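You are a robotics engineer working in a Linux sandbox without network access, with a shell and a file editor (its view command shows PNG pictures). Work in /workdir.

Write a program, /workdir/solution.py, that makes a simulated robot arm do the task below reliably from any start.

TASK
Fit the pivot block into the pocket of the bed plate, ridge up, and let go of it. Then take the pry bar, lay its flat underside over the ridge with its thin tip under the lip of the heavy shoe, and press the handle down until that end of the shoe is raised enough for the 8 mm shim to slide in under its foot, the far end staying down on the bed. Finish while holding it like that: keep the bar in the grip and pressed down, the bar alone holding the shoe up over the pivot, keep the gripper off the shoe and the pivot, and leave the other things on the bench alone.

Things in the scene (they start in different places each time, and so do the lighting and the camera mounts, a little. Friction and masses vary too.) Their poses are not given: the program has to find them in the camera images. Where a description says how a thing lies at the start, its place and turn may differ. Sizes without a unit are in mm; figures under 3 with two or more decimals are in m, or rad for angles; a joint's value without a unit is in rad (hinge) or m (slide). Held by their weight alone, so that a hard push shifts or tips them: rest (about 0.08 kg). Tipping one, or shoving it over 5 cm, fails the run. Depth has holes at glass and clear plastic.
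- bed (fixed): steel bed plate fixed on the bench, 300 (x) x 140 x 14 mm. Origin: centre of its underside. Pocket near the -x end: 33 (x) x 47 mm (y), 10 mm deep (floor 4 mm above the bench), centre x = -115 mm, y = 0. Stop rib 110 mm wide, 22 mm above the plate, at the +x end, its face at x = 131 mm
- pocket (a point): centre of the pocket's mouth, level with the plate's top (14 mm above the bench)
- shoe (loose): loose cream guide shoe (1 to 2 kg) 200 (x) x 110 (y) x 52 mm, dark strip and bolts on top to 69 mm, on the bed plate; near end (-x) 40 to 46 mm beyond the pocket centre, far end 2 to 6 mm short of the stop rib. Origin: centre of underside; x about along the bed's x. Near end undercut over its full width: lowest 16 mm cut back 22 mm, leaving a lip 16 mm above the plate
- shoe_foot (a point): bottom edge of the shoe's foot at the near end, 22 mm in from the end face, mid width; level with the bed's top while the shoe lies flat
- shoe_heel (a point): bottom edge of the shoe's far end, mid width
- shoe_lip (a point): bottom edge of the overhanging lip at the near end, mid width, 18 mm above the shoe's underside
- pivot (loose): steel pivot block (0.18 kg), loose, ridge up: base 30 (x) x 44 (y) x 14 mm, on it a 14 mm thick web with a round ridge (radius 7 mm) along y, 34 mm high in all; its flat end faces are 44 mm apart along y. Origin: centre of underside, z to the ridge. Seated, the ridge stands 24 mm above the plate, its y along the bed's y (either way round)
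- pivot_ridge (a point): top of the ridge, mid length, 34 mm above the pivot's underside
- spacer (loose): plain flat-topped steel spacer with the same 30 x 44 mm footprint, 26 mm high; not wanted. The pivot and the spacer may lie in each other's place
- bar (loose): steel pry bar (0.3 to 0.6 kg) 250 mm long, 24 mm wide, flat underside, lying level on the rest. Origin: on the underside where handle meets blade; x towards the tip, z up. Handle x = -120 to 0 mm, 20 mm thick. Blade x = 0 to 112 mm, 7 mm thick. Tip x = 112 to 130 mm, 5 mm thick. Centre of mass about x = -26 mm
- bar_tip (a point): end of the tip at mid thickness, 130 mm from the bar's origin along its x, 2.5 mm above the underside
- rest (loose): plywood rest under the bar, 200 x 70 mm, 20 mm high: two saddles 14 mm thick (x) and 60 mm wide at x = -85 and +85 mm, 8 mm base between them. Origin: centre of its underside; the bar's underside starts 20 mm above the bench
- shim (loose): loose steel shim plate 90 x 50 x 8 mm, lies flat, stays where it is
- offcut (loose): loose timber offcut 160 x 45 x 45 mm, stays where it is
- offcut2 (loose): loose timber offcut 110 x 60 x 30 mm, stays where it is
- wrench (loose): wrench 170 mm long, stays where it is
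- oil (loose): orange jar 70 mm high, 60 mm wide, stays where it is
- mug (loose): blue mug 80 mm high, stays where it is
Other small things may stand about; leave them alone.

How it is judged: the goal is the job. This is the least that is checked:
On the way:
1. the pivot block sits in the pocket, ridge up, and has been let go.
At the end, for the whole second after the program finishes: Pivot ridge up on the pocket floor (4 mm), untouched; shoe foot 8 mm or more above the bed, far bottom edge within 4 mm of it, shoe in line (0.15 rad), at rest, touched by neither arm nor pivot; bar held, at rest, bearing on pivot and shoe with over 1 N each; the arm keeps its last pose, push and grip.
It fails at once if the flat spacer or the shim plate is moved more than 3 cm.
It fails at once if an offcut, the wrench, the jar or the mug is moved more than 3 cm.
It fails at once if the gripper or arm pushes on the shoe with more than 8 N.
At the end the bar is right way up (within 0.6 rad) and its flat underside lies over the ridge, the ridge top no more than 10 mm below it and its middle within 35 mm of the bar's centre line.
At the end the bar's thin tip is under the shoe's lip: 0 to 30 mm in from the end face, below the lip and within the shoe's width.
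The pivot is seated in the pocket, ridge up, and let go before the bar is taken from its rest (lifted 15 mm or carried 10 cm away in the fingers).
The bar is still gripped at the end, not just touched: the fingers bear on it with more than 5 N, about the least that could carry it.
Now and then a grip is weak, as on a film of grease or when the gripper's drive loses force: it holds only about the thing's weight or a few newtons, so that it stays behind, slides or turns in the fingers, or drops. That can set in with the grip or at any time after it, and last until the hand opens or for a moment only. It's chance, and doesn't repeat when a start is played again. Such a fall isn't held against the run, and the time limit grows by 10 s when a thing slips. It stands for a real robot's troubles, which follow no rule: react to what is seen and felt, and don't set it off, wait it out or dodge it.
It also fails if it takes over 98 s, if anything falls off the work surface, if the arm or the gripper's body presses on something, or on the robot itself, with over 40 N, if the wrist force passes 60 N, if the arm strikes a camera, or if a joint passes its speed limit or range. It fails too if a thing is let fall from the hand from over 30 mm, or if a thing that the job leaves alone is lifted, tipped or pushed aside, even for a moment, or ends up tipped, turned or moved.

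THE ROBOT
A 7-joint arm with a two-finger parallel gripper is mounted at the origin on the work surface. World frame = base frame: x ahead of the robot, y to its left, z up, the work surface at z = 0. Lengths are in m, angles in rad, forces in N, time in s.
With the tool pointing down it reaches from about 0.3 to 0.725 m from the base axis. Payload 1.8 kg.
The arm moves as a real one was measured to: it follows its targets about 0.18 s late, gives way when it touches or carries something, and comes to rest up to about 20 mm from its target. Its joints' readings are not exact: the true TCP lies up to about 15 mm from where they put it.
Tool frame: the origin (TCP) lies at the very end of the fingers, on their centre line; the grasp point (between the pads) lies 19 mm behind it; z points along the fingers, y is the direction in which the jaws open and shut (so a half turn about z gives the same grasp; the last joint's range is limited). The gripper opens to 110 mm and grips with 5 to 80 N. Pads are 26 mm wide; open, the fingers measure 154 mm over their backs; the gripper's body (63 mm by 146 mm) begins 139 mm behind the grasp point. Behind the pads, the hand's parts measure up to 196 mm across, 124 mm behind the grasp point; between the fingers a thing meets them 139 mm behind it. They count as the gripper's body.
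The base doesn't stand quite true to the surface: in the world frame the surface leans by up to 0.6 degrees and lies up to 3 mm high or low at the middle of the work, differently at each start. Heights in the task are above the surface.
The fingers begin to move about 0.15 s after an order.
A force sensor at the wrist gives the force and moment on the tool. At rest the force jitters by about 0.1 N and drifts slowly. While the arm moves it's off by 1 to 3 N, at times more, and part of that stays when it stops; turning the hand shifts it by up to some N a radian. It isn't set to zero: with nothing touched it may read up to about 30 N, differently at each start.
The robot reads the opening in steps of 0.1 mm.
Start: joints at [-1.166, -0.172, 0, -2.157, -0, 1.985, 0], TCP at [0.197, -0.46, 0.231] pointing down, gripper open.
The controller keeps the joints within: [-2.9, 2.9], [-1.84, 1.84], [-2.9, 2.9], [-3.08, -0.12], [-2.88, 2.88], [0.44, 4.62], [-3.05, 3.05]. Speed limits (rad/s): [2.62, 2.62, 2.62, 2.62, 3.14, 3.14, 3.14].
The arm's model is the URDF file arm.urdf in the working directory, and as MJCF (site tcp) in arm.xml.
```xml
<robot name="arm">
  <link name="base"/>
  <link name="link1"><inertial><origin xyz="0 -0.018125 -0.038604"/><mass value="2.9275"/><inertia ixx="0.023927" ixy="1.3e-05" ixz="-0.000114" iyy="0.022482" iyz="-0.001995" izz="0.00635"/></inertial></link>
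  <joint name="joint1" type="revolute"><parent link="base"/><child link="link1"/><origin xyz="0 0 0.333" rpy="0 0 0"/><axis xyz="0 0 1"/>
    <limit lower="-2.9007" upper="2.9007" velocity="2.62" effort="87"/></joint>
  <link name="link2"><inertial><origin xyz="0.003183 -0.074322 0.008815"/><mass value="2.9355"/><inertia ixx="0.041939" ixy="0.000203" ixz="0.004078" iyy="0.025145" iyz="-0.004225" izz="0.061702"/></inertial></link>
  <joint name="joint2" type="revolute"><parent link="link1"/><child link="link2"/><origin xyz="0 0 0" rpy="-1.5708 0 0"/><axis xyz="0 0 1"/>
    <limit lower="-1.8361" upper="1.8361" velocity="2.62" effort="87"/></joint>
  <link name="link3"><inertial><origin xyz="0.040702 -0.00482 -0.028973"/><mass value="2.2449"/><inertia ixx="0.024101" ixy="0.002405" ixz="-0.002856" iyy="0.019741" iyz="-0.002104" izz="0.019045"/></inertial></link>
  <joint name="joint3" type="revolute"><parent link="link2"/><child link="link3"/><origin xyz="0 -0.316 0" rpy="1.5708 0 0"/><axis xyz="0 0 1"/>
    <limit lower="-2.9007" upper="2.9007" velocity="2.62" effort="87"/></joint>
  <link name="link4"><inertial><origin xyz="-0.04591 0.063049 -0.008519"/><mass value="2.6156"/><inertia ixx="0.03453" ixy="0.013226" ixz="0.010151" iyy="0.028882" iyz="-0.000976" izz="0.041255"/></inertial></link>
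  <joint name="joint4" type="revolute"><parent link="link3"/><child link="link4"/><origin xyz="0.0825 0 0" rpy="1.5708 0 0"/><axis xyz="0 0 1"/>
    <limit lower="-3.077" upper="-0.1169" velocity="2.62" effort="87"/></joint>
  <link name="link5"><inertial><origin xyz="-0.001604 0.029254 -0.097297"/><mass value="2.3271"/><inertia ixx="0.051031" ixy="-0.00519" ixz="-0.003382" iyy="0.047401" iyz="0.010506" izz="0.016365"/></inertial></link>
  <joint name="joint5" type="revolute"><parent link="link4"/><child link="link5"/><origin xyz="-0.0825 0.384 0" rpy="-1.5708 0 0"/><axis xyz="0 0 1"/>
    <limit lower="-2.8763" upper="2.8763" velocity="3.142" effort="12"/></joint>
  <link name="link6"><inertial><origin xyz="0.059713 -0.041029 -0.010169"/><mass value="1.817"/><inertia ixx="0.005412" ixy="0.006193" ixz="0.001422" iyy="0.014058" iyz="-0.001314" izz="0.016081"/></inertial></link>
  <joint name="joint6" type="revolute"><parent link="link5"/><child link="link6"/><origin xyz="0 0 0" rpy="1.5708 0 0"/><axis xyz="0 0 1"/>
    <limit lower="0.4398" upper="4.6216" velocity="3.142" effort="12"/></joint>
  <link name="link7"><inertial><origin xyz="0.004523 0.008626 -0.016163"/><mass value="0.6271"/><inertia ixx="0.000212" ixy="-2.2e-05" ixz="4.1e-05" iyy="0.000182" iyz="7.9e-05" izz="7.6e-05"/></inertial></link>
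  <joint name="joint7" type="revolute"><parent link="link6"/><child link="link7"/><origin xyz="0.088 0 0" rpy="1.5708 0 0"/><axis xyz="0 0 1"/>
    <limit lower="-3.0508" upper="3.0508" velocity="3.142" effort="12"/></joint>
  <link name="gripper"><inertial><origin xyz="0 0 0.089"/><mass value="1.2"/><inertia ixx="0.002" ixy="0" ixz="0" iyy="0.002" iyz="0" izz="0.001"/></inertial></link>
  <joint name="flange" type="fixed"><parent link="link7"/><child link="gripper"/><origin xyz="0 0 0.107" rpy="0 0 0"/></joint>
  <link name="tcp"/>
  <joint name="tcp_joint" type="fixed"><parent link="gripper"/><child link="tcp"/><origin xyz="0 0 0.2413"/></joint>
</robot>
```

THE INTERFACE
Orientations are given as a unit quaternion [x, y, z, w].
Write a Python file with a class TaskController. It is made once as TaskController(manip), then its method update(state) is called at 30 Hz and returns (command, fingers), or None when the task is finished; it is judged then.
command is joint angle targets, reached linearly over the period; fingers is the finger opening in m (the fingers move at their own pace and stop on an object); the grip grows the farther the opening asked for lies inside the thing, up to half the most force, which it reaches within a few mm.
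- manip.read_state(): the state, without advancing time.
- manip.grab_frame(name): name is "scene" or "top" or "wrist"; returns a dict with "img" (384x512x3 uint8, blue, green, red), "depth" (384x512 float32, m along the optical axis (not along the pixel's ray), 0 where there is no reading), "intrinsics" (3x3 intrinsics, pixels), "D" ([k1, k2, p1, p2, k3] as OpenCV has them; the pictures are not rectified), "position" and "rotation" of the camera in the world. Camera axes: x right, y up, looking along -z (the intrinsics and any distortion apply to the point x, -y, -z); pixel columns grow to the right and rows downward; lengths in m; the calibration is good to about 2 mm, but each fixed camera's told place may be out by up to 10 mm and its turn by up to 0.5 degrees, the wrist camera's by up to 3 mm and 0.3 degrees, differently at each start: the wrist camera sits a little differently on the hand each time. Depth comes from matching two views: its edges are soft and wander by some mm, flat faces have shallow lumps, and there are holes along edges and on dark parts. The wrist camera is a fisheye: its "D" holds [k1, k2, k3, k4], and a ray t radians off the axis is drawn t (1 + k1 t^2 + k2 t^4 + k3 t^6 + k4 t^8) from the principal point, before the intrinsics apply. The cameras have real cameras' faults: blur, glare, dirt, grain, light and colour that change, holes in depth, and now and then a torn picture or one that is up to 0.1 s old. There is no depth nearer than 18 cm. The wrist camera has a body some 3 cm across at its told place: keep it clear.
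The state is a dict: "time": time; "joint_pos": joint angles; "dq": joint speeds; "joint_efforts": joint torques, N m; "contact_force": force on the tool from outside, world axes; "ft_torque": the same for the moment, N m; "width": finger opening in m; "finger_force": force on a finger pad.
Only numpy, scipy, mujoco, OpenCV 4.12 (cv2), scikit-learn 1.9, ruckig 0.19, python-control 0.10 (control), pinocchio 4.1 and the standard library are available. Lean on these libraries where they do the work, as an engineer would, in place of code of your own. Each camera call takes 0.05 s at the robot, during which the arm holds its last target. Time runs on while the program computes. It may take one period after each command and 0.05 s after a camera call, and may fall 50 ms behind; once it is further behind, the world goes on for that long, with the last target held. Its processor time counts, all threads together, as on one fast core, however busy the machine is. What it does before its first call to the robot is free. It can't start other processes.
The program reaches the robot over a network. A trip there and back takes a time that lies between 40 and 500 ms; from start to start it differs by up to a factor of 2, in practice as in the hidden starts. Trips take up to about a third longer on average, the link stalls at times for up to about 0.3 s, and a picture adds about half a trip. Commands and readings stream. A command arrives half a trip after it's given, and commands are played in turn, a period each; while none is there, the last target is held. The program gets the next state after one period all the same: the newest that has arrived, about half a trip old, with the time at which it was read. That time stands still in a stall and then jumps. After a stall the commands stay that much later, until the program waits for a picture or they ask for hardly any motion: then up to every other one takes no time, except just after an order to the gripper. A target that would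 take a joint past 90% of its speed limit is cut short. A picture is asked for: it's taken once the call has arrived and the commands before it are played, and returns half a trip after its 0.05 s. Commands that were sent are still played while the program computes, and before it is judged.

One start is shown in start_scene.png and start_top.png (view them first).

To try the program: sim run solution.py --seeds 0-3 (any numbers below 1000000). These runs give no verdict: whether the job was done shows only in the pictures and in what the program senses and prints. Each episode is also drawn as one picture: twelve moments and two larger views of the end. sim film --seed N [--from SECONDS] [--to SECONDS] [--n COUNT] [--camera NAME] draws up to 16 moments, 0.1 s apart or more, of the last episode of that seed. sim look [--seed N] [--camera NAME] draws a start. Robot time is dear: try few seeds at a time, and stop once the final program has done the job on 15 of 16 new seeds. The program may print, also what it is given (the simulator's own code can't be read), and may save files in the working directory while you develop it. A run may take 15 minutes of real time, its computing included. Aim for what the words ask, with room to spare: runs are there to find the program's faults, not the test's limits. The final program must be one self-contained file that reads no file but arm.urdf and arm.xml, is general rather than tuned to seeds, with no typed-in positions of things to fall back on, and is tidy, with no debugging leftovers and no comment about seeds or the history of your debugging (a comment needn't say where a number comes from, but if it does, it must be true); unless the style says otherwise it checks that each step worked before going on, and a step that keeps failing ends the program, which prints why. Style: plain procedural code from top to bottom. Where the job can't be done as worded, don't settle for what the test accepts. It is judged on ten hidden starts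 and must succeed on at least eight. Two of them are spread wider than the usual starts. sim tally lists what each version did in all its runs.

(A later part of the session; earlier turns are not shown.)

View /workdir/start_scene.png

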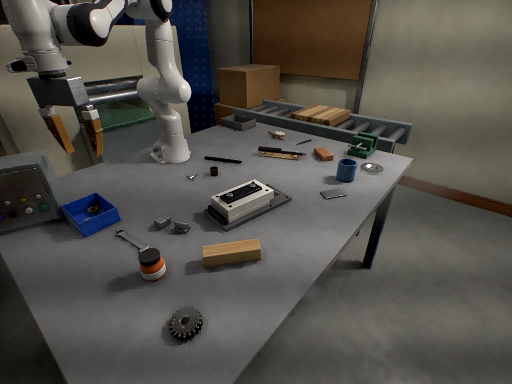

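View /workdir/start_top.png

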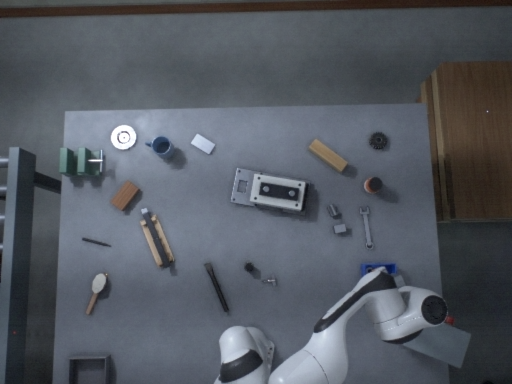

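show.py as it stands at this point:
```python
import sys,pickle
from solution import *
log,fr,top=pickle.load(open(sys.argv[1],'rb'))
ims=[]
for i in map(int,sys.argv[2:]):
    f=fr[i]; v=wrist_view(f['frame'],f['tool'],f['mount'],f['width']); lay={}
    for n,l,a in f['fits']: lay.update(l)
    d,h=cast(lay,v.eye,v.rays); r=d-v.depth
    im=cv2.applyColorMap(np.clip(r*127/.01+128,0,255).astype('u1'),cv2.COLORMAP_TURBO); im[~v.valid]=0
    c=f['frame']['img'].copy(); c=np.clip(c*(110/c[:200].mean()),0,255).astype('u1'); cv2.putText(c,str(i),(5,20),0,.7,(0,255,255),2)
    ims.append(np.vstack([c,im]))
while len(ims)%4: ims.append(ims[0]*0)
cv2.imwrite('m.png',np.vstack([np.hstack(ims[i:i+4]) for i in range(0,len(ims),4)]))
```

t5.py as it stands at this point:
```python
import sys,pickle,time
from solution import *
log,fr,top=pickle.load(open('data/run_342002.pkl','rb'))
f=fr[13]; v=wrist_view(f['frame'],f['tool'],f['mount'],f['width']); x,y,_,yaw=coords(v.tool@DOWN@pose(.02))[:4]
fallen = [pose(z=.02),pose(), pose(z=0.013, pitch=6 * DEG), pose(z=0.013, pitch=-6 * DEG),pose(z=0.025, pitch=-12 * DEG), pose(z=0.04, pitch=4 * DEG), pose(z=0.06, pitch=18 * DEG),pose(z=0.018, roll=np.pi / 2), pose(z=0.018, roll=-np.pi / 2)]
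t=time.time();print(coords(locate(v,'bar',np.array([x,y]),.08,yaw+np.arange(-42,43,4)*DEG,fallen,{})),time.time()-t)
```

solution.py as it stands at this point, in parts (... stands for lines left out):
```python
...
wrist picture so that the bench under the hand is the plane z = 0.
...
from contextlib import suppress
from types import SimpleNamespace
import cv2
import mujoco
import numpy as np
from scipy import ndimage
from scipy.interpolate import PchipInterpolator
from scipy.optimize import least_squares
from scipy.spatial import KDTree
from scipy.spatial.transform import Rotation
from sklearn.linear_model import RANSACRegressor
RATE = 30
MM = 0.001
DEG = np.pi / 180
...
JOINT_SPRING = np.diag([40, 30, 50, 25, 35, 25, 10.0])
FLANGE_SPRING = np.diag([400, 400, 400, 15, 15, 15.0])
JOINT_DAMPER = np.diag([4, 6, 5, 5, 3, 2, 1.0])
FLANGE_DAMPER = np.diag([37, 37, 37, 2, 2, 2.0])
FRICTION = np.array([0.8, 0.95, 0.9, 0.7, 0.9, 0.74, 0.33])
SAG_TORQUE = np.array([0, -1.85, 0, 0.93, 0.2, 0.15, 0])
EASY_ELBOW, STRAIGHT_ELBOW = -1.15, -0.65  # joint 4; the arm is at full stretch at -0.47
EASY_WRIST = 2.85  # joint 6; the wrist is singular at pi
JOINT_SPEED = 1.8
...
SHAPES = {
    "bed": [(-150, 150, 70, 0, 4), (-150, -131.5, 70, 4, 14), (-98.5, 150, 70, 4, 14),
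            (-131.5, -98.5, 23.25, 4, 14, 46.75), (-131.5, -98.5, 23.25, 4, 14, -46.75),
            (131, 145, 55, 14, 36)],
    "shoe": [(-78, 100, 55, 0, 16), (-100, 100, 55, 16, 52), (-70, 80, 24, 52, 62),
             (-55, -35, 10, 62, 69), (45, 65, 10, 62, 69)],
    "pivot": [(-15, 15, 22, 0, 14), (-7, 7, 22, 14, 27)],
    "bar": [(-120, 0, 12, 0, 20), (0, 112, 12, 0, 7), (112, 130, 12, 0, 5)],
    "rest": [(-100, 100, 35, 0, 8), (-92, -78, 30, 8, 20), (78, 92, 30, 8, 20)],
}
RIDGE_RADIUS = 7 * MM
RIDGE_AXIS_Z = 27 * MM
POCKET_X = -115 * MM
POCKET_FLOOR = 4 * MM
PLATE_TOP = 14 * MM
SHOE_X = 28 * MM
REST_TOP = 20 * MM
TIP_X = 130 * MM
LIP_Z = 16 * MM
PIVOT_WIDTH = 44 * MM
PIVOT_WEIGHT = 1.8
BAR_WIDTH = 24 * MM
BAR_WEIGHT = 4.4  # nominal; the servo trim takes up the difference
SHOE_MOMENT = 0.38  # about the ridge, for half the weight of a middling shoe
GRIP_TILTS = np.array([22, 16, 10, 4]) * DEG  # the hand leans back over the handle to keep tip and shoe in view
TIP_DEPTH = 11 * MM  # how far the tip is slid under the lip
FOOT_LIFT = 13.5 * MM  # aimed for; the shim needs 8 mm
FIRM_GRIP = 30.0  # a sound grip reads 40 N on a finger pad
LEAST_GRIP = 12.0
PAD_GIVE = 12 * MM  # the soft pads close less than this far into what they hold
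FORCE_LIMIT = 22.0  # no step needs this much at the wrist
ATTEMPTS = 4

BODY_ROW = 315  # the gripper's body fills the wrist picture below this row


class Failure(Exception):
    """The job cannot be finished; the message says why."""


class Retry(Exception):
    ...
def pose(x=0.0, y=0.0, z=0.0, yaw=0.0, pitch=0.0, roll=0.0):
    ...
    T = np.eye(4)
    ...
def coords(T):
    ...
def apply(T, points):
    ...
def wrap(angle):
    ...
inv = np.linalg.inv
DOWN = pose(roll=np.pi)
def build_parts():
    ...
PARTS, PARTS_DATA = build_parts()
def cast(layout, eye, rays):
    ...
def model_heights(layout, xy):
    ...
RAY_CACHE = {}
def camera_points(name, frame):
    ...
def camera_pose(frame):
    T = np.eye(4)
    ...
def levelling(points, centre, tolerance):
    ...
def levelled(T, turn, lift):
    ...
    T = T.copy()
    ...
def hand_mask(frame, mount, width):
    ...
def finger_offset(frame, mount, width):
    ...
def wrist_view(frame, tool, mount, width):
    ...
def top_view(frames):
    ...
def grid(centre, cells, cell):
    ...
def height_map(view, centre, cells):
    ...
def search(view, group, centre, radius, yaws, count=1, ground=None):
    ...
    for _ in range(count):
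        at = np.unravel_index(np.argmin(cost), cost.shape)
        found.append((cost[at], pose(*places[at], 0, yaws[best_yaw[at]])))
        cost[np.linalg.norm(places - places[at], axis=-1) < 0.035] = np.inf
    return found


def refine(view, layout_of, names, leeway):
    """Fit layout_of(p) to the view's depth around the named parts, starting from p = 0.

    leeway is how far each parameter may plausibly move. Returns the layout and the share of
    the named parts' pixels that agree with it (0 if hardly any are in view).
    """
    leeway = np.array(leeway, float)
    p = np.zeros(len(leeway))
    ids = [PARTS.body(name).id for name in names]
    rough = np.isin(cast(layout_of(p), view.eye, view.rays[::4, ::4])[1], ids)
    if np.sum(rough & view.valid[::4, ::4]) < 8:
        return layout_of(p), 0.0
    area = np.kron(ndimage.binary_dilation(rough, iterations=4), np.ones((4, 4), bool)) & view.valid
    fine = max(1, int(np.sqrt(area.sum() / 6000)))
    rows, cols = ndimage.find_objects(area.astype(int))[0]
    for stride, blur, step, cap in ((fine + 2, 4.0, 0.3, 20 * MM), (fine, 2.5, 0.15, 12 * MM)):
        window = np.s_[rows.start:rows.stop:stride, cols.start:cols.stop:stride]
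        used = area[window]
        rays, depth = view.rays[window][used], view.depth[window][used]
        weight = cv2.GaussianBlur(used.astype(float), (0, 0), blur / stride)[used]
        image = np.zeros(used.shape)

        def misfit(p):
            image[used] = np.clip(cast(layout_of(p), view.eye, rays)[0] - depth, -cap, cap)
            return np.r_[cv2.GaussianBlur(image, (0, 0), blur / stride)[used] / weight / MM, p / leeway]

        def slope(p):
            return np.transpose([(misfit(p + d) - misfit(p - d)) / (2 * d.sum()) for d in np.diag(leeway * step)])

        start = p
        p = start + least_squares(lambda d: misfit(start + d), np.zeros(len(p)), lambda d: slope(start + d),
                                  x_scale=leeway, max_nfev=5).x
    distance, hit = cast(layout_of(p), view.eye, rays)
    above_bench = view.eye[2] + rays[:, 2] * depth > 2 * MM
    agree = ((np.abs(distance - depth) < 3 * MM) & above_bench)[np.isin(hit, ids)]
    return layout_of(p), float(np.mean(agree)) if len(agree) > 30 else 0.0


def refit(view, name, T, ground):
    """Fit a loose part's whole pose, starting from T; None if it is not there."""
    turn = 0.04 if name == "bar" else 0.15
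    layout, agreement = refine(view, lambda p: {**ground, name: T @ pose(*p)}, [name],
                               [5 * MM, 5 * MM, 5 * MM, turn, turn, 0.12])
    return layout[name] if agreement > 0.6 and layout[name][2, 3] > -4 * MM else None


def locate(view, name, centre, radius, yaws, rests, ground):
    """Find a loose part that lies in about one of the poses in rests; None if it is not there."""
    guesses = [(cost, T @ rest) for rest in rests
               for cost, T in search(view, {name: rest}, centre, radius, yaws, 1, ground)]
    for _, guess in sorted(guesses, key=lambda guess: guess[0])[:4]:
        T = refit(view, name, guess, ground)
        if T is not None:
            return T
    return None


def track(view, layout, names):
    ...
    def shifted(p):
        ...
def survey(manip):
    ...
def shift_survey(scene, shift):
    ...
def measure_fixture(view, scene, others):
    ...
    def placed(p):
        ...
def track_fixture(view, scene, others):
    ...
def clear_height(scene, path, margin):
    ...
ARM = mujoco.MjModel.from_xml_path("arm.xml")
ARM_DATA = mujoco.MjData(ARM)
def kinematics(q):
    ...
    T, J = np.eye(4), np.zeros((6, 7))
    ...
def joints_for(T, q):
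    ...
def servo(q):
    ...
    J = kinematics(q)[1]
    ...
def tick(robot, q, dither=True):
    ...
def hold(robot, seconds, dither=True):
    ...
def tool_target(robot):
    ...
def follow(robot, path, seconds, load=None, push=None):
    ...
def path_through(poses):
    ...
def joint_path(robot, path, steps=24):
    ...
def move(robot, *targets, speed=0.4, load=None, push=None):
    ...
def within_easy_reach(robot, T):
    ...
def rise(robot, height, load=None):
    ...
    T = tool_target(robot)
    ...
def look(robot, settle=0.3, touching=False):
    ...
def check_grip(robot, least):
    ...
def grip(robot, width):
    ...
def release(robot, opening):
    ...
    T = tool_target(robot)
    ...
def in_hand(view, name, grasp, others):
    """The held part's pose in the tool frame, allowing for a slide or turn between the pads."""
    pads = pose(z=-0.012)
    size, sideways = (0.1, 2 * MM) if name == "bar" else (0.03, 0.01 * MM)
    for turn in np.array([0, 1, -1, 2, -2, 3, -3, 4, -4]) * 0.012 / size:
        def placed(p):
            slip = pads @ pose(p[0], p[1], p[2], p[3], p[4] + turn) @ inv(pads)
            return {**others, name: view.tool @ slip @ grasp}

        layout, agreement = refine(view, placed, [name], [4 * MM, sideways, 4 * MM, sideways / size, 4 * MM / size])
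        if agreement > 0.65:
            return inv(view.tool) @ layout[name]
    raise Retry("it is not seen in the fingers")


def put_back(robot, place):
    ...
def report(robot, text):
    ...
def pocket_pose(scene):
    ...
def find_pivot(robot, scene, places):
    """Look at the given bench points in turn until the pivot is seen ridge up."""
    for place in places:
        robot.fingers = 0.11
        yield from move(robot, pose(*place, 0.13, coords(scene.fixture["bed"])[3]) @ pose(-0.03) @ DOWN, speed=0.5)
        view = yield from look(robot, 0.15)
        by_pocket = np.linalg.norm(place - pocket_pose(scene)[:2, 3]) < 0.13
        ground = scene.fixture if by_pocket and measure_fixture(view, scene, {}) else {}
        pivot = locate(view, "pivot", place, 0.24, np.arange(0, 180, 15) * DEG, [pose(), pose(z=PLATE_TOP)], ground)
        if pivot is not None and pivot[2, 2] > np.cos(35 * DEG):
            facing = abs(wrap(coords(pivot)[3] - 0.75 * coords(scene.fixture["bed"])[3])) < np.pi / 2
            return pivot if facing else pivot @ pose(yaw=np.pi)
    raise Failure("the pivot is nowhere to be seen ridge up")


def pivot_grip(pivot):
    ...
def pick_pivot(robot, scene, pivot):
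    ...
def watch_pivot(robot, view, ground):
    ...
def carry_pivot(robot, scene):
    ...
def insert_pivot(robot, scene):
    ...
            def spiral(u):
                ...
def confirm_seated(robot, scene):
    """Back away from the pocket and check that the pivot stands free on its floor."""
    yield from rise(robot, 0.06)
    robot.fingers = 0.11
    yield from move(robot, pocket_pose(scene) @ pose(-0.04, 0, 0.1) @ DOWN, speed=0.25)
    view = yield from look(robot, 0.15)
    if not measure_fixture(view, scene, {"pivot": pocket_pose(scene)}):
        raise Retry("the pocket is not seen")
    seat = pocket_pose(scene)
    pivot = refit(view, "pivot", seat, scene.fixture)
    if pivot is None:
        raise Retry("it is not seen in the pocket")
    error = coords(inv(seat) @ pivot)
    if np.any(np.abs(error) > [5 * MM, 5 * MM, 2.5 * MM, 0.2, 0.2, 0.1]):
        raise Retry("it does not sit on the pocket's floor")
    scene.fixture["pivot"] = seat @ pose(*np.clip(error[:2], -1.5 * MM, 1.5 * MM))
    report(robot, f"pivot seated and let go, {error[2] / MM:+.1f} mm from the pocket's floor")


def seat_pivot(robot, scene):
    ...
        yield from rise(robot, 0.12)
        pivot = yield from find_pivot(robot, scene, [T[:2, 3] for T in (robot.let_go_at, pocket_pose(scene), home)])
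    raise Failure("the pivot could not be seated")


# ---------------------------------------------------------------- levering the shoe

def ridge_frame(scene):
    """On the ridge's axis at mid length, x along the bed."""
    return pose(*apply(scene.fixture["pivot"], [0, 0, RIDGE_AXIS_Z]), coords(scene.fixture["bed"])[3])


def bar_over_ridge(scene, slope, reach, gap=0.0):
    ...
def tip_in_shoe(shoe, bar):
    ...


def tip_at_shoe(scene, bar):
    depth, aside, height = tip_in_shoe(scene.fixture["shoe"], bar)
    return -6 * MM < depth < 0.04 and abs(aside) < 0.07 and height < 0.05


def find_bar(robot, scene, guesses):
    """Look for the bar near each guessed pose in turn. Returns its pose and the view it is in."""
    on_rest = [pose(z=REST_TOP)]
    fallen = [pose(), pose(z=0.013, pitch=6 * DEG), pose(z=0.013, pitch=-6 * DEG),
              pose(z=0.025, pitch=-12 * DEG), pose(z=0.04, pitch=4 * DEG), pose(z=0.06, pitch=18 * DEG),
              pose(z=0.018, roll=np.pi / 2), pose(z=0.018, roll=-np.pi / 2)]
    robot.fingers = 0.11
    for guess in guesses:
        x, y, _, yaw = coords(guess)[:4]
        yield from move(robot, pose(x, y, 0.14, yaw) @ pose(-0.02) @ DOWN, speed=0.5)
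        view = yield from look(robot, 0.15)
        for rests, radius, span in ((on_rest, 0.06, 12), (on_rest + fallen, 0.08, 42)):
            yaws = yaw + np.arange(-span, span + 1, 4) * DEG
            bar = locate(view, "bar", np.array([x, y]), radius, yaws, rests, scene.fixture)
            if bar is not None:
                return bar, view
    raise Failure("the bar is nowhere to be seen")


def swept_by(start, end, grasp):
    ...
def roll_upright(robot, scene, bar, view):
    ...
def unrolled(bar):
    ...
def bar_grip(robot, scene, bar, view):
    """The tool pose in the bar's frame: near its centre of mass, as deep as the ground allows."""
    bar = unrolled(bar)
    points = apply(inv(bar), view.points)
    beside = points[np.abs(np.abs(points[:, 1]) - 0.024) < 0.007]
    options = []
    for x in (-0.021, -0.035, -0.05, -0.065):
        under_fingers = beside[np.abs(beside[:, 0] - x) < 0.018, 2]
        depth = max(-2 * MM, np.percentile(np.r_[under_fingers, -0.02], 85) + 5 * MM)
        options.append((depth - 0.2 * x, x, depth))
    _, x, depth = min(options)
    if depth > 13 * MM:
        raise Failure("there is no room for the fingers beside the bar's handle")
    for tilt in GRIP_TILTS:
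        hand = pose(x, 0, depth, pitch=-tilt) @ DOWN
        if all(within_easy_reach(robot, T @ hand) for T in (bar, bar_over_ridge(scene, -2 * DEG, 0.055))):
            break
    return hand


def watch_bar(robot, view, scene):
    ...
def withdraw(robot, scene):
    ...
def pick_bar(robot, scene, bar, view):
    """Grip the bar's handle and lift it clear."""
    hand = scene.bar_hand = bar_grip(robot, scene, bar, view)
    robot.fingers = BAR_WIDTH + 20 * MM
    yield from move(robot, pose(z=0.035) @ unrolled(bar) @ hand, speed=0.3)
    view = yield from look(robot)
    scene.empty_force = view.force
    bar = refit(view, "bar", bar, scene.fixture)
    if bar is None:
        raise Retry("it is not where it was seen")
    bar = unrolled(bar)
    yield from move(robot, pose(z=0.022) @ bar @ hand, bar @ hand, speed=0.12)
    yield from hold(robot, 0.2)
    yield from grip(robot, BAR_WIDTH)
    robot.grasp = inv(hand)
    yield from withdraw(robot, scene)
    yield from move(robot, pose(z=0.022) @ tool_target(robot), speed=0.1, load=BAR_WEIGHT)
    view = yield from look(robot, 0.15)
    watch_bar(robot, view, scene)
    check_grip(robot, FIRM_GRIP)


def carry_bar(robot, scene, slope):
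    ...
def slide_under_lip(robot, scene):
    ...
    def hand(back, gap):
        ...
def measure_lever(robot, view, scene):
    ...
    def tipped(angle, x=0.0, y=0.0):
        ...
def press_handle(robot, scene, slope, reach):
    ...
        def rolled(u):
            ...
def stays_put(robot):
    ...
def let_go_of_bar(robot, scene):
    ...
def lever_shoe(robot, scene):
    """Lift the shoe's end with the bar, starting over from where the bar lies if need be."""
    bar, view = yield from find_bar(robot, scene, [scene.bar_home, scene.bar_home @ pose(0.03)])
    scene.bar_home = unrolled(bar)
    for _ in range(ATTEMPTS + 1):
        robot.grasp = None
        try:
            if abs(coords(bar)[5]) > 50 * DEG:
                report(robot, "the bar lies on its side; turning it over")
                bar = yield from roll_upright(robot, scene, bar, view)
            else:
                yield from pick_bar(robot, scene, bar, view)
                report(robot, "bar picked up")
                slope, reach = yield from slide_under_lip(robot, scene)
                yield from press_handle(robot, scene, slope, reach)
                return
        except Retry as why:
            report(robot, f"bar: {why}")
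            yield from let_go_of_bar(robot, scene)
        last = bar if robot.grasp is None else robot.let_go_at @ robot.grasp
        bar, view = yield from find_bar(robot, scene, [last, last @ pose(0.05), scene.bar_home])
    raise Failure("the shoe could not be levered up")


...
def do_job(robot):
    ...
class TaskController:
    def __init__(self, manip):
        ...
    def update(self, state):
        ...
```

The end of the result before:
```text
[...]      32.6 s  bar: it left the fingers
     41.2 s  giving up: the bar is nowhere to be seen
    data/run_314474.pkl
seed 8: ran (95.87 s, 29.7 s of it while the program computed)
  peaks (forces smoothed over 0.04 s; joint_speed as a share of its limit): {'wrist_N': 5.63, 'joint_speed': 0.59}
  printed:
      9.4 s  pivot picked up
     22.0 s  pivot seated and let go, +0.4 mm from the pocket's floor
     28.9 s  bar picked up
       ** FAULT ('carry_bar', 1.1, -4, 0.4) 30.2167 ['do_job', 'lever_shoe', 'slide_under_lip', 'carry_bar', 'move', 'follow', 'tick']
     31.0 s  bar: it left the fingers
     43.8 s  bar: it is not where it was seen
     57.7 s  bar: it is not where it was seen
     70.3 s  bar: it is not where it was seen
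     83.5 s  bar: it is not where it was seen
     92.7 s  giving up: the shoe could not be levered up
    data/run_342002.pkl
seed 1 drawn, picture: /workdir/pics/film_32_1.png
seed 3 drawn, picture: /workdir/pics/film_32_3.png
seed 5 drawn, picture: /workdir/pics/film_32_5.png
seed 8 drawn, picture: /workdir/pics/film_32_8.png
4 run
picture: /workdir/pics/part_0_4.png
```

```bash
cd /workdir; sed -n '/^seed 5: ran/,/^seed 8: ran/p' o.txt | sed -n '/FAULT/,$p' | head -24; sed -n '/^seed 8: ran/,$p' o.txt | sed -n '/FAULT/,$p' | head -30
```

View /workdir/pics/part_0_4.png

```text
       ** FAULT ('carry_bar', 1.1, -6, 0.4) 31.8333 ['do_job', 'lever_shoe', 'slide_under_lip', 'carry_bar', 'move', 'follow', 'tick']
     32.6 s  bar: it left the fingers
          look 12 t=34.8 referr [-0.7 -0.2 -1.3] F [ 1.8 -8.6 -1.6] ff 0 w 110.0
             fit ['bar'] 0.27 [ 2.2  0.7 -7.1] [ 1.7 -4.4  4.8]
             fit ['bar'] 0.26 [ 3.3 -1.1 -7.2] [-0.3 -4.5  4. ]
             fit ['bar'] 0.28 [ 3.4 -0.7 -0.3] [-0.1  1.4  5.1]
             fit ['bar'] 0.23 [  8.1  -1.3 -10.8] [-0.8  3.1  2.4]
             fit ['bar'] 0.41 [-0.7 -5.6 -0.7] [ -4.6   1.6 -15.6]
          look 13 t=37.9 referr [-0.1  2.2 -0. ] F [ 1.7 -8.9 -1.7] ff 0 w 110.0
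             fit ['bar'] 0.29 [ 1.2  0.4 -7. ] [ 1.9 -4.   5.6]
             fit ['bar'] 0.28 [-0.8 -0.5 -7.3] [-0.  -3.7  6. ]
             fit ['bar'] 0.20 [-1.1 -4.  -0.4] [  1.5   1.4 -33.8]
             fit ['bar'] 0.27 [  5.7  -1.5 -14.1] [0.1 7.6 4.1]
             fit ['bar'] 0.27 [-10.2  -0.6  -1.5] [-0.  -9.7  5.4]
          look 14 t=41.2 referr [ 1.4 -1.8  0.7] F [ 1.8 -8.5 -1.5] ff 0 w 110.0
             fit ['bar'] 0.23 [  7.3 -15.  -13.5] [-11.7   1.   -3.8]
             fit ['bar'] 0.22 [  2.9  -1.6 -10.7] [-0.7 -2.4  0. ]
             fit ['bar'] 0.22 [ 5.6 -2.2 -4.4] [-0.7  3.8 -0.1]
             fit ['bar'] 0.15 [ 11.4  -1.4 -17.2] [-0.9  7.4  0.6]
             fit ['bar'] 0.39 [-2.  -4.7 -1.9] [ -4.3  -1.7 -14.1]
     41.2 s  giving up: the bar is nowhere to be seen
    data/run_314474.pkl
seed 8: ran (95.87 s, 29.7 s of it while the program computed)
       ** FAULT ('carry_bar', 1.1, -4, 0.4) 30.2167 ['do_job', 'lever_shoe', 'slide_under_lip', 'carry_bar', 'move', 'follow', 'tick']
     31.0 s  bar: it left the fingers
          look 11 t=33.1 referr [-1.  -0.4  0.1] F [0.3 0.4 6.2] ff 0 w 110.0
             fit ['bar'] 0.40 [  5.5  -3.5 -17.5] [-4.   2.4 12.3]
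             fit ['bar'] 0.53 [ 0.  -0.7  2.4] [ 0.2 -2.8  3.6]
             fit ['bar'] 0.52 [-7.  -1.7 -8.5] [0.4 3.  0.4]
             fit ['bar'] 0.52 [-3.1  0.2 -4.6] [ 0.1 -8.8  4.7]
             fit ['bar'] 0.17 [-0.4 -3.4 -9. ] [  1.1   0.1 -20.7]
          look 12 t=36.1 referr [1.6 0.2 0.2] F [0.4 0.4 6.4] ff 0 w 110.0
             fit ['bar'] 0.47 [ -0.5  -2.  -17.7] [-3.6  2.3  5.9]
             fit ['bar'] 0.53 [-1.   0.1  2.3] [ 0.5 -2.9 -1.3]
             fit ['bar'] 0.53 [-3.3  0.1 -9.3] [ 0.4  3.1 -1.2]
             fit ['bar'] 0.53 [-1.2  0.2 -4.8] [ 0.4 -8.9 -0.8]
             fit ['bar'] 0.14 [ -4.4   4.7 -10.6] [ 0.8  1.1 20.3]
          look 13 t=39.4 referr [ 0.  -0.5 -0.3] F [ 0.6 -0.   6.1] ff 0 w 110.0
             fit ['bar'] 0.11 [  3.5  -2.3 -23.6] [ 2.  -1.4 -8.8]
             fit ['bar'] 0.68 [ 10.1   4.  -41.5] [-15.1 -19.1  -8.8]
          look 14 t=43.8 referr [-0.1 -2.4  1.1] F [0.3 0.6 6.4] ff 0 w 44.0
             fit ['bar'] 0.27 [  7.5   9.6 -10.1] [ -5.6 -11.4   9.1]
     43.8 s  bar: it is not where it was seen
          look 15 t=46.5 referr [-1.1  0.3 -0.9] F [0.5 0.3 6. ] ff 0 w 110.0
             fit ['bar'] 0.52 [ 8.6  0.7 -4.5] [-0.  -9.7  2.7]
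             fit ['bar'] 0.53 [ 3.6 -1.   2.1] [-1.8 -3.5  1.8]
             fit ['bar'] 0.52 [  2.8  -0.3 -10.3] [-1.7  2.4  0.5]
             fit ['bar'] 0.53 [-3.6 -0.7 -4.5] [-1.8 -9.5  1.6]
             fit ['bar'] 0.53 [-12.6  -1.3   1.2] [ -1.8 -15.4   1.5]
          look 16 t=49.5 referr [ 1.5 -0.9 -0.1] F [0.3 0.6 6.3] ff 0 w 110.0
             fit ['bar'] 0.54 [-7.8 -0.1 -4.9] [ 0.2 -9.   2.2]
             fit ['bar'] 0.54 [-3.   0.6  2.5] [-1.8 -2.9  2.4]
             fit ['bar'] 0.54 [-5.1 -0.1 -9.1] [-1.5  3.1 -1.6]
```

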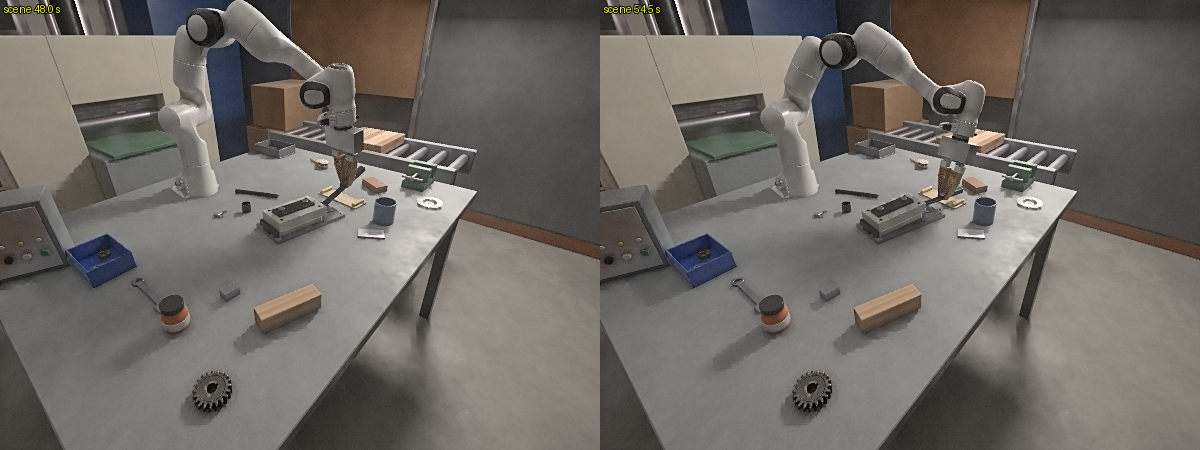

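```bash
cd /workdir; python show.py data/run_314474.pkl 11 12 13 14; cp m.png m1.png; python show.py data/run_342002.pkl 11 12 13 14; python -c "
import cv2,numpy as np;cv2.imwrite('m.png',np.vstack([cv2.imread('m1.png'),cv2.imread('m.png')]))"; cp data/run_314474.pkl data/drop5.pkl; cp data/run_342002.pkl data/drop8.pkl
```

View /workdir/m.png

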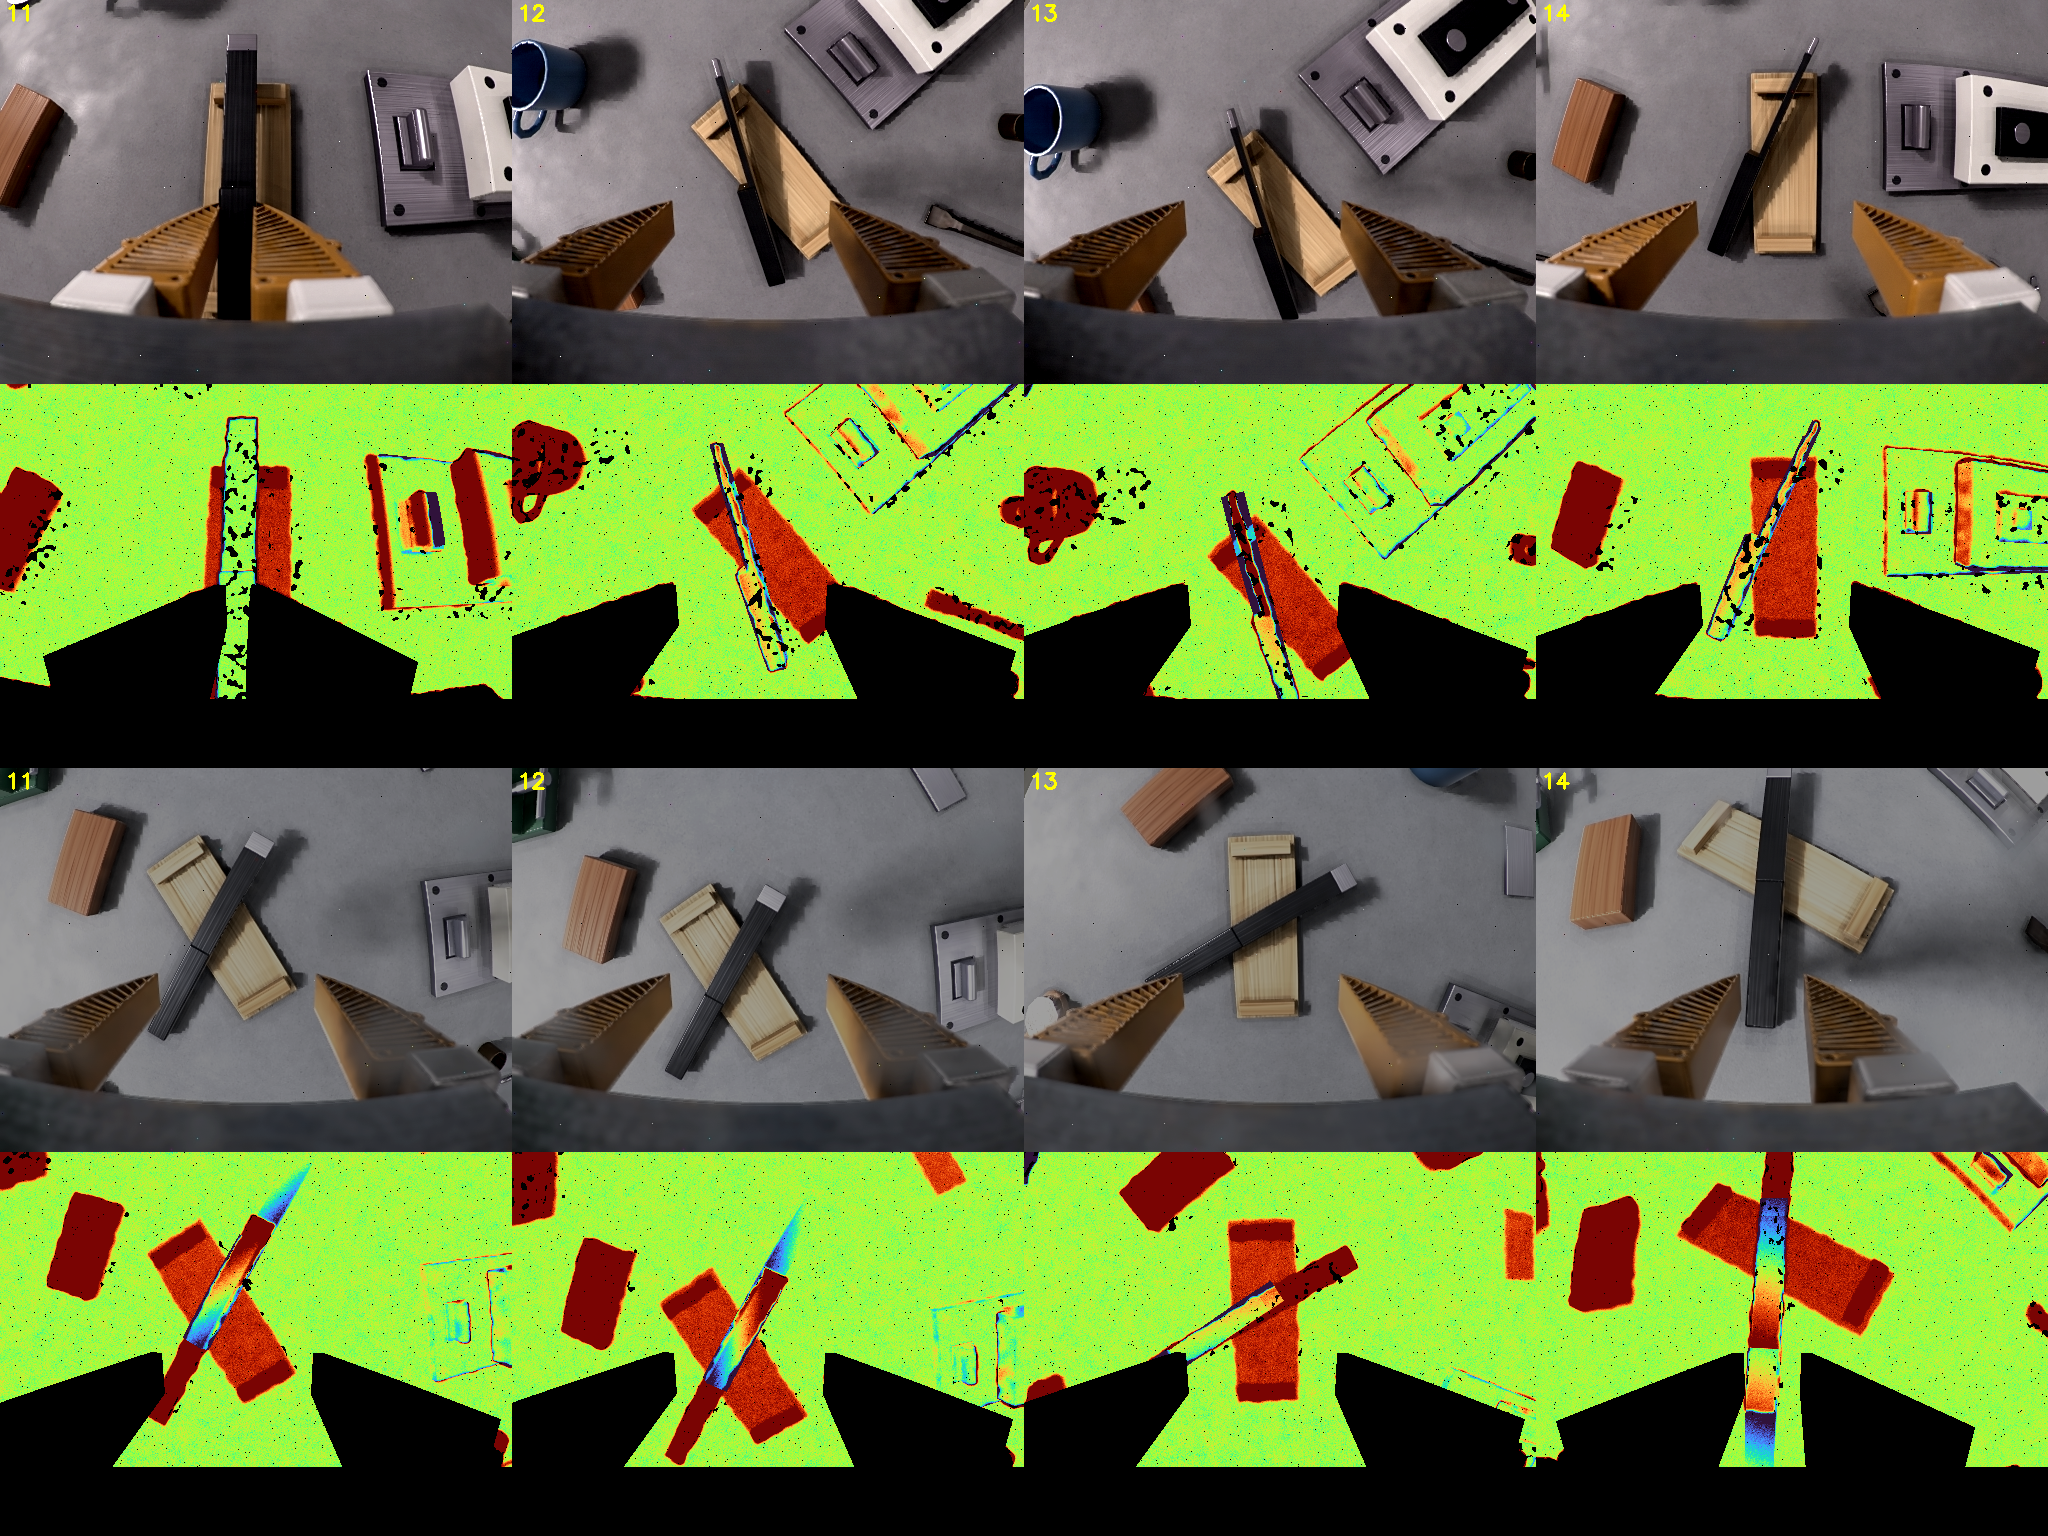

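```bash
cd /workdir; python - <<'E'
exec(open('ed.py').read())
between('    distance, hit = cast(layout_of(p), view.eye, rays)','\n\ndef refit','''    distance, hit = cast(layout_of(p), view.eye, view.rays[window])
    interior = ndimage.binary_erosion(np.isin(hit, ids), iterations=2 if fine == 1 else 1)[used]
    above_bench = view.eye[2] + rays[:, 2] * depth > 2 * MM
    agree = ((np.abs(distance[used] - depth) < 3 * MM) & above_bench)[interior]
    return layout_of(p), float(np.mean(agree)) if len(agree) > 30 else 0.0
''')
rep("the named parts' pixels that agree with it (0 if hardly any are in view).","the named parts' pixels, away from their soft edges, that agree with it (0 if hardly any show).")
between('def refit(','def locate(','''def refit(view, name, T, ground):
    """Fit a loose part's whole pose, starting from T; None if it is not there."""
    turn = 0.04 if name == "bar" else 0.15
    corners = np.array([(x, y, box[3]) for box in SHAPES[name] for x in box[:2] for y in (-box[2], box[2])]) * MM
    for enough in (0.85, 0.7):
        start = T
        layout, agreement = refine(view, lambda p: {**ground, name: start @ pose(*p)}, [name],
                                   [5 * MM, 5 * MM, 5 * MM, turn, turn, 0.12])
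        T = layout[name]
        if agreement > enough and apply(T, corners)[:, 2].min() > -5 * MM:
            return T
    return None


''')
rep('''        for rests, radius, span in ((on_rest, 0.06, 12), (on_rest + fallen, 0.08, 42)):
            yaws = yaw + np.arange(-span, span + 1, 4) * DEG
            bar = locate(view, "bar", np.array([x, y]), radius, yaws, rests, scene.fixture)
            if bar is not None:
                return bar, view
''','''        view.cell = 4 * MM
        bar = locate(view, "bar", np.array([x, y]), 0.14, yaw + np.arange(-60, 61, 3) * DEG, rests, scene.fixture)
        if bar is not None:
            return bar, view
''')
between("def find_bar(","    robot.fingers = 0.11\n    for guess",'''def find_bar(robot, scene, guesses, rests):
    """Look for the bar near each guessed pose in turn. Returns its pose and the view it is in."""
''')
rep("[scene.bar_home, scene.bar_home @ pose(0.03)])","[scene.bar_home, scene.bar_home @ pose(0.03)], BAR_RESTS[:1])")
rep("[last, last @ pose(0.05), scene.bar_home])","[last, last @ pose(0.05), scene.bar_home], BAR_RESTS)")
rep("def ridge_frame(scene):",'''# Ways the bar may lie: on its rest, flat on the bench, propped at either end, or on its side.
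BAR_RESTS = [pose(z=REST_TOP), pose(), pose(z=0.013, pitch=6 * DEG), pose(z=0.013, pitch=-6 * DEG),
             pose(z=0.025, pitch=-12 * DEG), pose(z=0.04, pitch=4 * DEG), pose(z=0.06, pitch=18 * DEG),
             *(pose(z=0.022, pitch=pitch * DEG, roll=roll * DEG) for pitch in (-5, 3) for roll in (-90, 90))]


def ridge_frame(scene):''')
rep('''    bar = unrolled(bar)
    yield from move(robot, pose(z=0.022)''','''    if np.linalg.norm(tip_in_shoe(scene.fixture["shoe"], bar)) < 0.07:
        track_fixture(view, scene, {"bar": bar})
    bar = unrolled(bar)
    yield from move(robot, pose(z=0.022)''')
rep("if agreement > 0.65:","if agreement > 0.7:")
save()
E
cp data/run_316256.pkl data/ok1.pkl
cat > t5.py <<'E'
import sys,pickle,time,glob
import solution as S
from solution import *
np.set_printoptions(precision=3,suppress=True,linewidth=200)
_rf=S.refine
def rf(*a):
    l,g=_rf(*a); print('   %.2f'%g,end=''); return l,g
S.refine=rf
for fn,I in ('drop5',(12,13,14)),('drop8',(11,12,13)),('ok1',None):
  log,fr,top=pickle.load(open(f'data/{fn}.pkl','rb'))
  for i in I or [i for i,f in enumerate(fr) if f['width']>.1 and f['fits'][0][0]==['bar']]:
    f=fr[i]; v=wrist_view(f['frame'],f['tool'],f['mount'],f['width']); x,y,_,yaw=coords(v.tool@DOWN@pose(.02))[:4]; v.cell=.004
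    g={k:T for k,T in f['fits'][0][1].items() if k!='bar'}
    t=time.time();T=locate(v,'bar',np.array([x,y]),.14,yaw+np.arange(-60,61,3)*DEG,BAR_RESTS,g); print('\n',fn,i,None if T is None else coords(T),time.time()-t)
S.refine=_rf
A={}
for fn in glob.glob('data/run*'):
  log,fr,top=pickle.load(open(fn,'rb'))
  for f in fr[:16]:
    v=wrist_view(f['frame'],f['tool'],f['mount'],f['width'])
    for n,l,a in f['fits']:
        if a>.7: A.setdefault((tuple(n),f['width']>.043),[]).append(_rf(v,lambda p:{**l,n[0]:l[n[0]]@pose(p[0])},n,[1e-5])[1])
for k,a in A.items(): print(k,len(a),np.percentile(a,[0,10,50]))
E
OMP_NUM_THREADS=1 python t5.py
```

```text
   0.31   0.31   0.30   0.32   0.51   0.47   0.47   0.66
 drop5 12 None 2.3146181106567383
   0.32   0.33   0.33   0.33   0.50   0.49   0.76   0.75
 drop5 13 [ 0.413  0.329  0.016 -0.617 -0.104  0.185] 2.0729258060455322
   0.46   0.43   0.45   0.45   0.25   0.25   0.25   0.25
 drop5 14 None 2.44149112701416
   0.57   0.57   0.58   0.57   0.55   0.55   0.20   0.20
 drop8 11 None 2.111292839050293
   0.59   0.59   0.60   0.59   0.59   0.59   0.16   0.16
 drop8 12 None 2.241206645965576
   0.58   0.59   0.58   0.58   0.58   0.58   0.20   0.20
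 drop8 13 None 2.337413787841797
   0.89
 ok1 7 [ 0.485  0.247  0.02   0.2   -0.007 -0.233] 1.4686799049377441
   0.92
 ok1 10 [ 0.475  0.182  0.013 -0.604  0.093 -0.255] 1.448814868927002
(('pivot',), True) 25 [0.843 0.848 0.872]
(('pivot',), False) 44 [0.895 0.912 0.938]
(('bed', 'shoe'), False) 25 [0.928 0.932 0.944]
(('bed', 'shoe'), True) 7 [0.939 0.94  0.945]
(('bar',), True) 24 [0.853 0.866 0.939]
(('bar',), False) 24 [0.966 0.973 0.981]
(('bed', 'shoe', 'pivot'), False) 12 [0.929 0.932 0.943]
```

```bash
cd /workdir; python - <<'E'
exec(open('ed.py').read())
between('        weight = cv2.GaussianBlur(used','        def slope(p)','''        smooth, soften = smoother(used, blur / stride), smoother(used, EDGE_SOFTNESS / stride)

        def misfit(p):
            error = soften(cast(layout_of(p), view.eye, rays)[0]) - depth
            return np.r_[smooth(np.clip(error, -cap, cap)) / MM, PRIOR * p / leeway]

''')
rep("def refine(view",'''def smoother(used, sigma):
    """A function that blurs values given at the used pixels of an image."""
    weight = cv2.GaussianBlur(used.astype(float), (0, 0), sigma)[used]
    image = np.zeros(used.shape)

    def smooth(values):
        image[used] = values
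        return cv2.GaussianBlur(image, (0, 0), sigma)[used] / weight

    return smooth


def refine(view''')
rep("\nBODY_ROW = 315","\nEDGE_SOFTNESS = 1.5  # blur of the wrist depth, in pixels\nPRIOR = 1\nBODY_ROW = 315")
save()
E
cat > t7.py <<'E'
import sys,pickle,time,glob
import solution as S
from solution import *
np.set_printoptions(precision=1,suppress=True,linewidth=200)
V=[]
for fn in glob.glob('data/run*'):
  log,fr,top=pickle.load(open(fn,'rb'))
  i=[i for i,f in enumerate(fr) if f['fits'] and f['fits'][0][0]==['bar']][0]
  for f in fr[i:i+2]: V.append((wrist_view(f['frame'],f['tool'],f['mount'],f['width']),f['fits'][-1][1]))
ls=S.least_squares; cost=[]
def L(*a,**k):
    r=ls(*a,**k); cost.append(np.mean(r.fun**2)); return r
S.least_squares=L
for s,pr in (.01,1),(1,1),(1.5,1),(2,1),(2.5,1),(1.5,8):
    S.EDGE_SOFTNESS=s;S.PRIOR=pr; cost.clear(); o=[]
    for v,l in V:
        b=pose(*coords(unrolled(l['bar']))[:2],.02,coords(l['bar'])[3]); r=b@pose(z=-.02)
        a,_=refine(v,lambda p:{'bar':b@pose(*p)},['bar'],[.005]*3+[.04,.04,.12]); o.append(coords(a['bar'])[5]/DEG)
    print(s,pr,np.mean(cost[1::2]).round(2),np.array(o))
v,l=V[1]; d=cast(l,v.eye,v.rays)[0]
for r in 100,130,160: 
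    c=np.flatnonzero(cast(l,v.eye,v.rays)[1][r]==PARTS.body('bar').id); print((v.depth[r,c[0]-7:c[-1]+8]-d[r,c[len(c)//2]])*1e3, len(c))
log,fr,top=pickle.load(open('data/drop8.pkl','rb'));f=fr[11];v=wrist_view(f['frame'],f['tool'],f['mount'],f['width']); x,y,_,yaw=coords(v.tool@DOWN@pose(.02))[:4]; v.cell=.004
np.set_printoptions(precision=3)
for R in BAR_RESTS: print([(round(float(c),3),coords(T)[[0,1,3]]) for c,T in search(v,{'bar':R},np.array([x,y]),.14,yaw+np.arange(-60,61,3)*DEG,2)])
E
OMP_NUM_THREADS=1 python t7.py
```

```text
0.01 1 26.74 [-17.7   2.6  -0.7  -9.  -13.4 -11.    1.   -7.    0.   -7.9 -15.3 -10.   -6.5  -4.6  -7.2  -8.1]
1 1 26.95 [-15.8   3.2   0.2  -8.  -12.5  -8.7   1.   -6.1   0.   -6.5 -13.3  -7.5  -2.9  -5.6  -6.7  -8.2]
1.5 1 26.51 [-15.3   4.3  -0.4  -7.7 -12.1  -7.    0.9  -5.4   1.   -5.9 -13.2  -7.2  -2.8  -5.4  -6.4  -7.5]
2 1 25.48 [-13.6  14.3   0.5  -7.4 -11.5  -6.6   0.6  -6.3  -5.6  -4.7 -12.2  -6.7  -7.1  -4.1  -8.6  -6.2]
2.5 1 24.76 [-13.5  13.6   0.6  -7.   -8.8  -7.6  -0.1  -5.9  -6.5   2.  -12.8  -6.1  -7.4  -3.   -9.5  -6.4]
1.5 8 26.52 [-13.9   5.4  -0.5  -7.7 -12.3  -7.    0.9  -6.1   1.   -4.4 -13.5  -7.1  -2.9  -4.2  -6.   -5.8]
[28.7 30.1 29.9 30.1 29.1 28.  24.5 17.1  7.   1.5  2.9 -0.2  0.7  0.8  0.8 -1.2  0.8  0.5  1.2  0.9  0.1 -1.   1.3  1.5  1.7  1.9  1.1 -0.8  1.4  0.3  0.9  1.   0.6  1.2 -0.3  1.8  8.2 18.7 24.
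 28.7 29.7 31.2 29.  29.6] 30
[  19.9   19.2   20.2   19.3   19.8   13.8    7.9    2.7    0.5    1.4   -0.2    0.9    1.1 -268.  -268.     0.1    1.7    0.7    0.8    0.3   -0.2    0.6    1.4    0.4    0.5   -0.3    0.7    1.1
   -0.9   -0.3   -0.9    0.7    1.8    1.4    5.    11.4   16.8   18.5   20.3   19.6   20.    20.5   20.1   20.2] 30
[  20.5   19.3   20.9   18.7   15.5    8.2    4.    -0.2    0.4   -0.8    0.3    0.4 -263.5 -263.5 -263.5 -263.5 -263.5    0.6   -0.3    1.1    1.4    0.3   -0.2    0.1   -0.7    0.6    1.6   -0.
    0.4    1.4 -263.5 -263.5 -263.5 -263.5 -263.5 -263.5 -263.5 -263.5   15.8   18.9   20.5   20.6   21.6   20.4   19.3] 31
[(0.161, array([ 0.477,  0.382, -0.559])), (0.204, array([ 0.509,  0.362, -0.559]))]
[(0.357, array([0.345, 0.198, 0.541])), (0.375, array([0.381, 0.198, 0.75 ]))]
[(0.187, array([ 0.573,  0.322, -0.559])), (0.229, array([ 0.541,  0.342, -0.559]))]
[(0.094, array([ 0.477,  0.382, -0.559])), (0.224, array([ 0.445,  0.402, -0.559]))]
[(0.103, array([ 0.477,  0.382, -0.559])), (0.195, array([ 0.445,  0.402, -0.559]))]
[(0.287, array([ 0.477,  0.382, -0.559])), (0.323, array([ 0.509,  0.362, -0.559]))]
[(0.354, array([ 0.377,  0.478, -0.873])), (0.356, array([0.345, 0.198, 0.593]))]
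[(0.368, array([0.345, 0.198, 0.541])), (0.39, array([ 0.581,  0.306, -0.559]))]
[(0.368, array([0.345, 0.198, 0.593])), (0.38, array([ 0.593,  0.322, -0.559]))]
[(0.209, array([ 0.581,  0.306, -0.559])), (0.317, array([ 0.549,  0.326, -0.559]))]
[(0.205, array([ 0.593,  0.322, -0.559])), (0.312, array([ 0.561,  0.342, -0.559]))]
```

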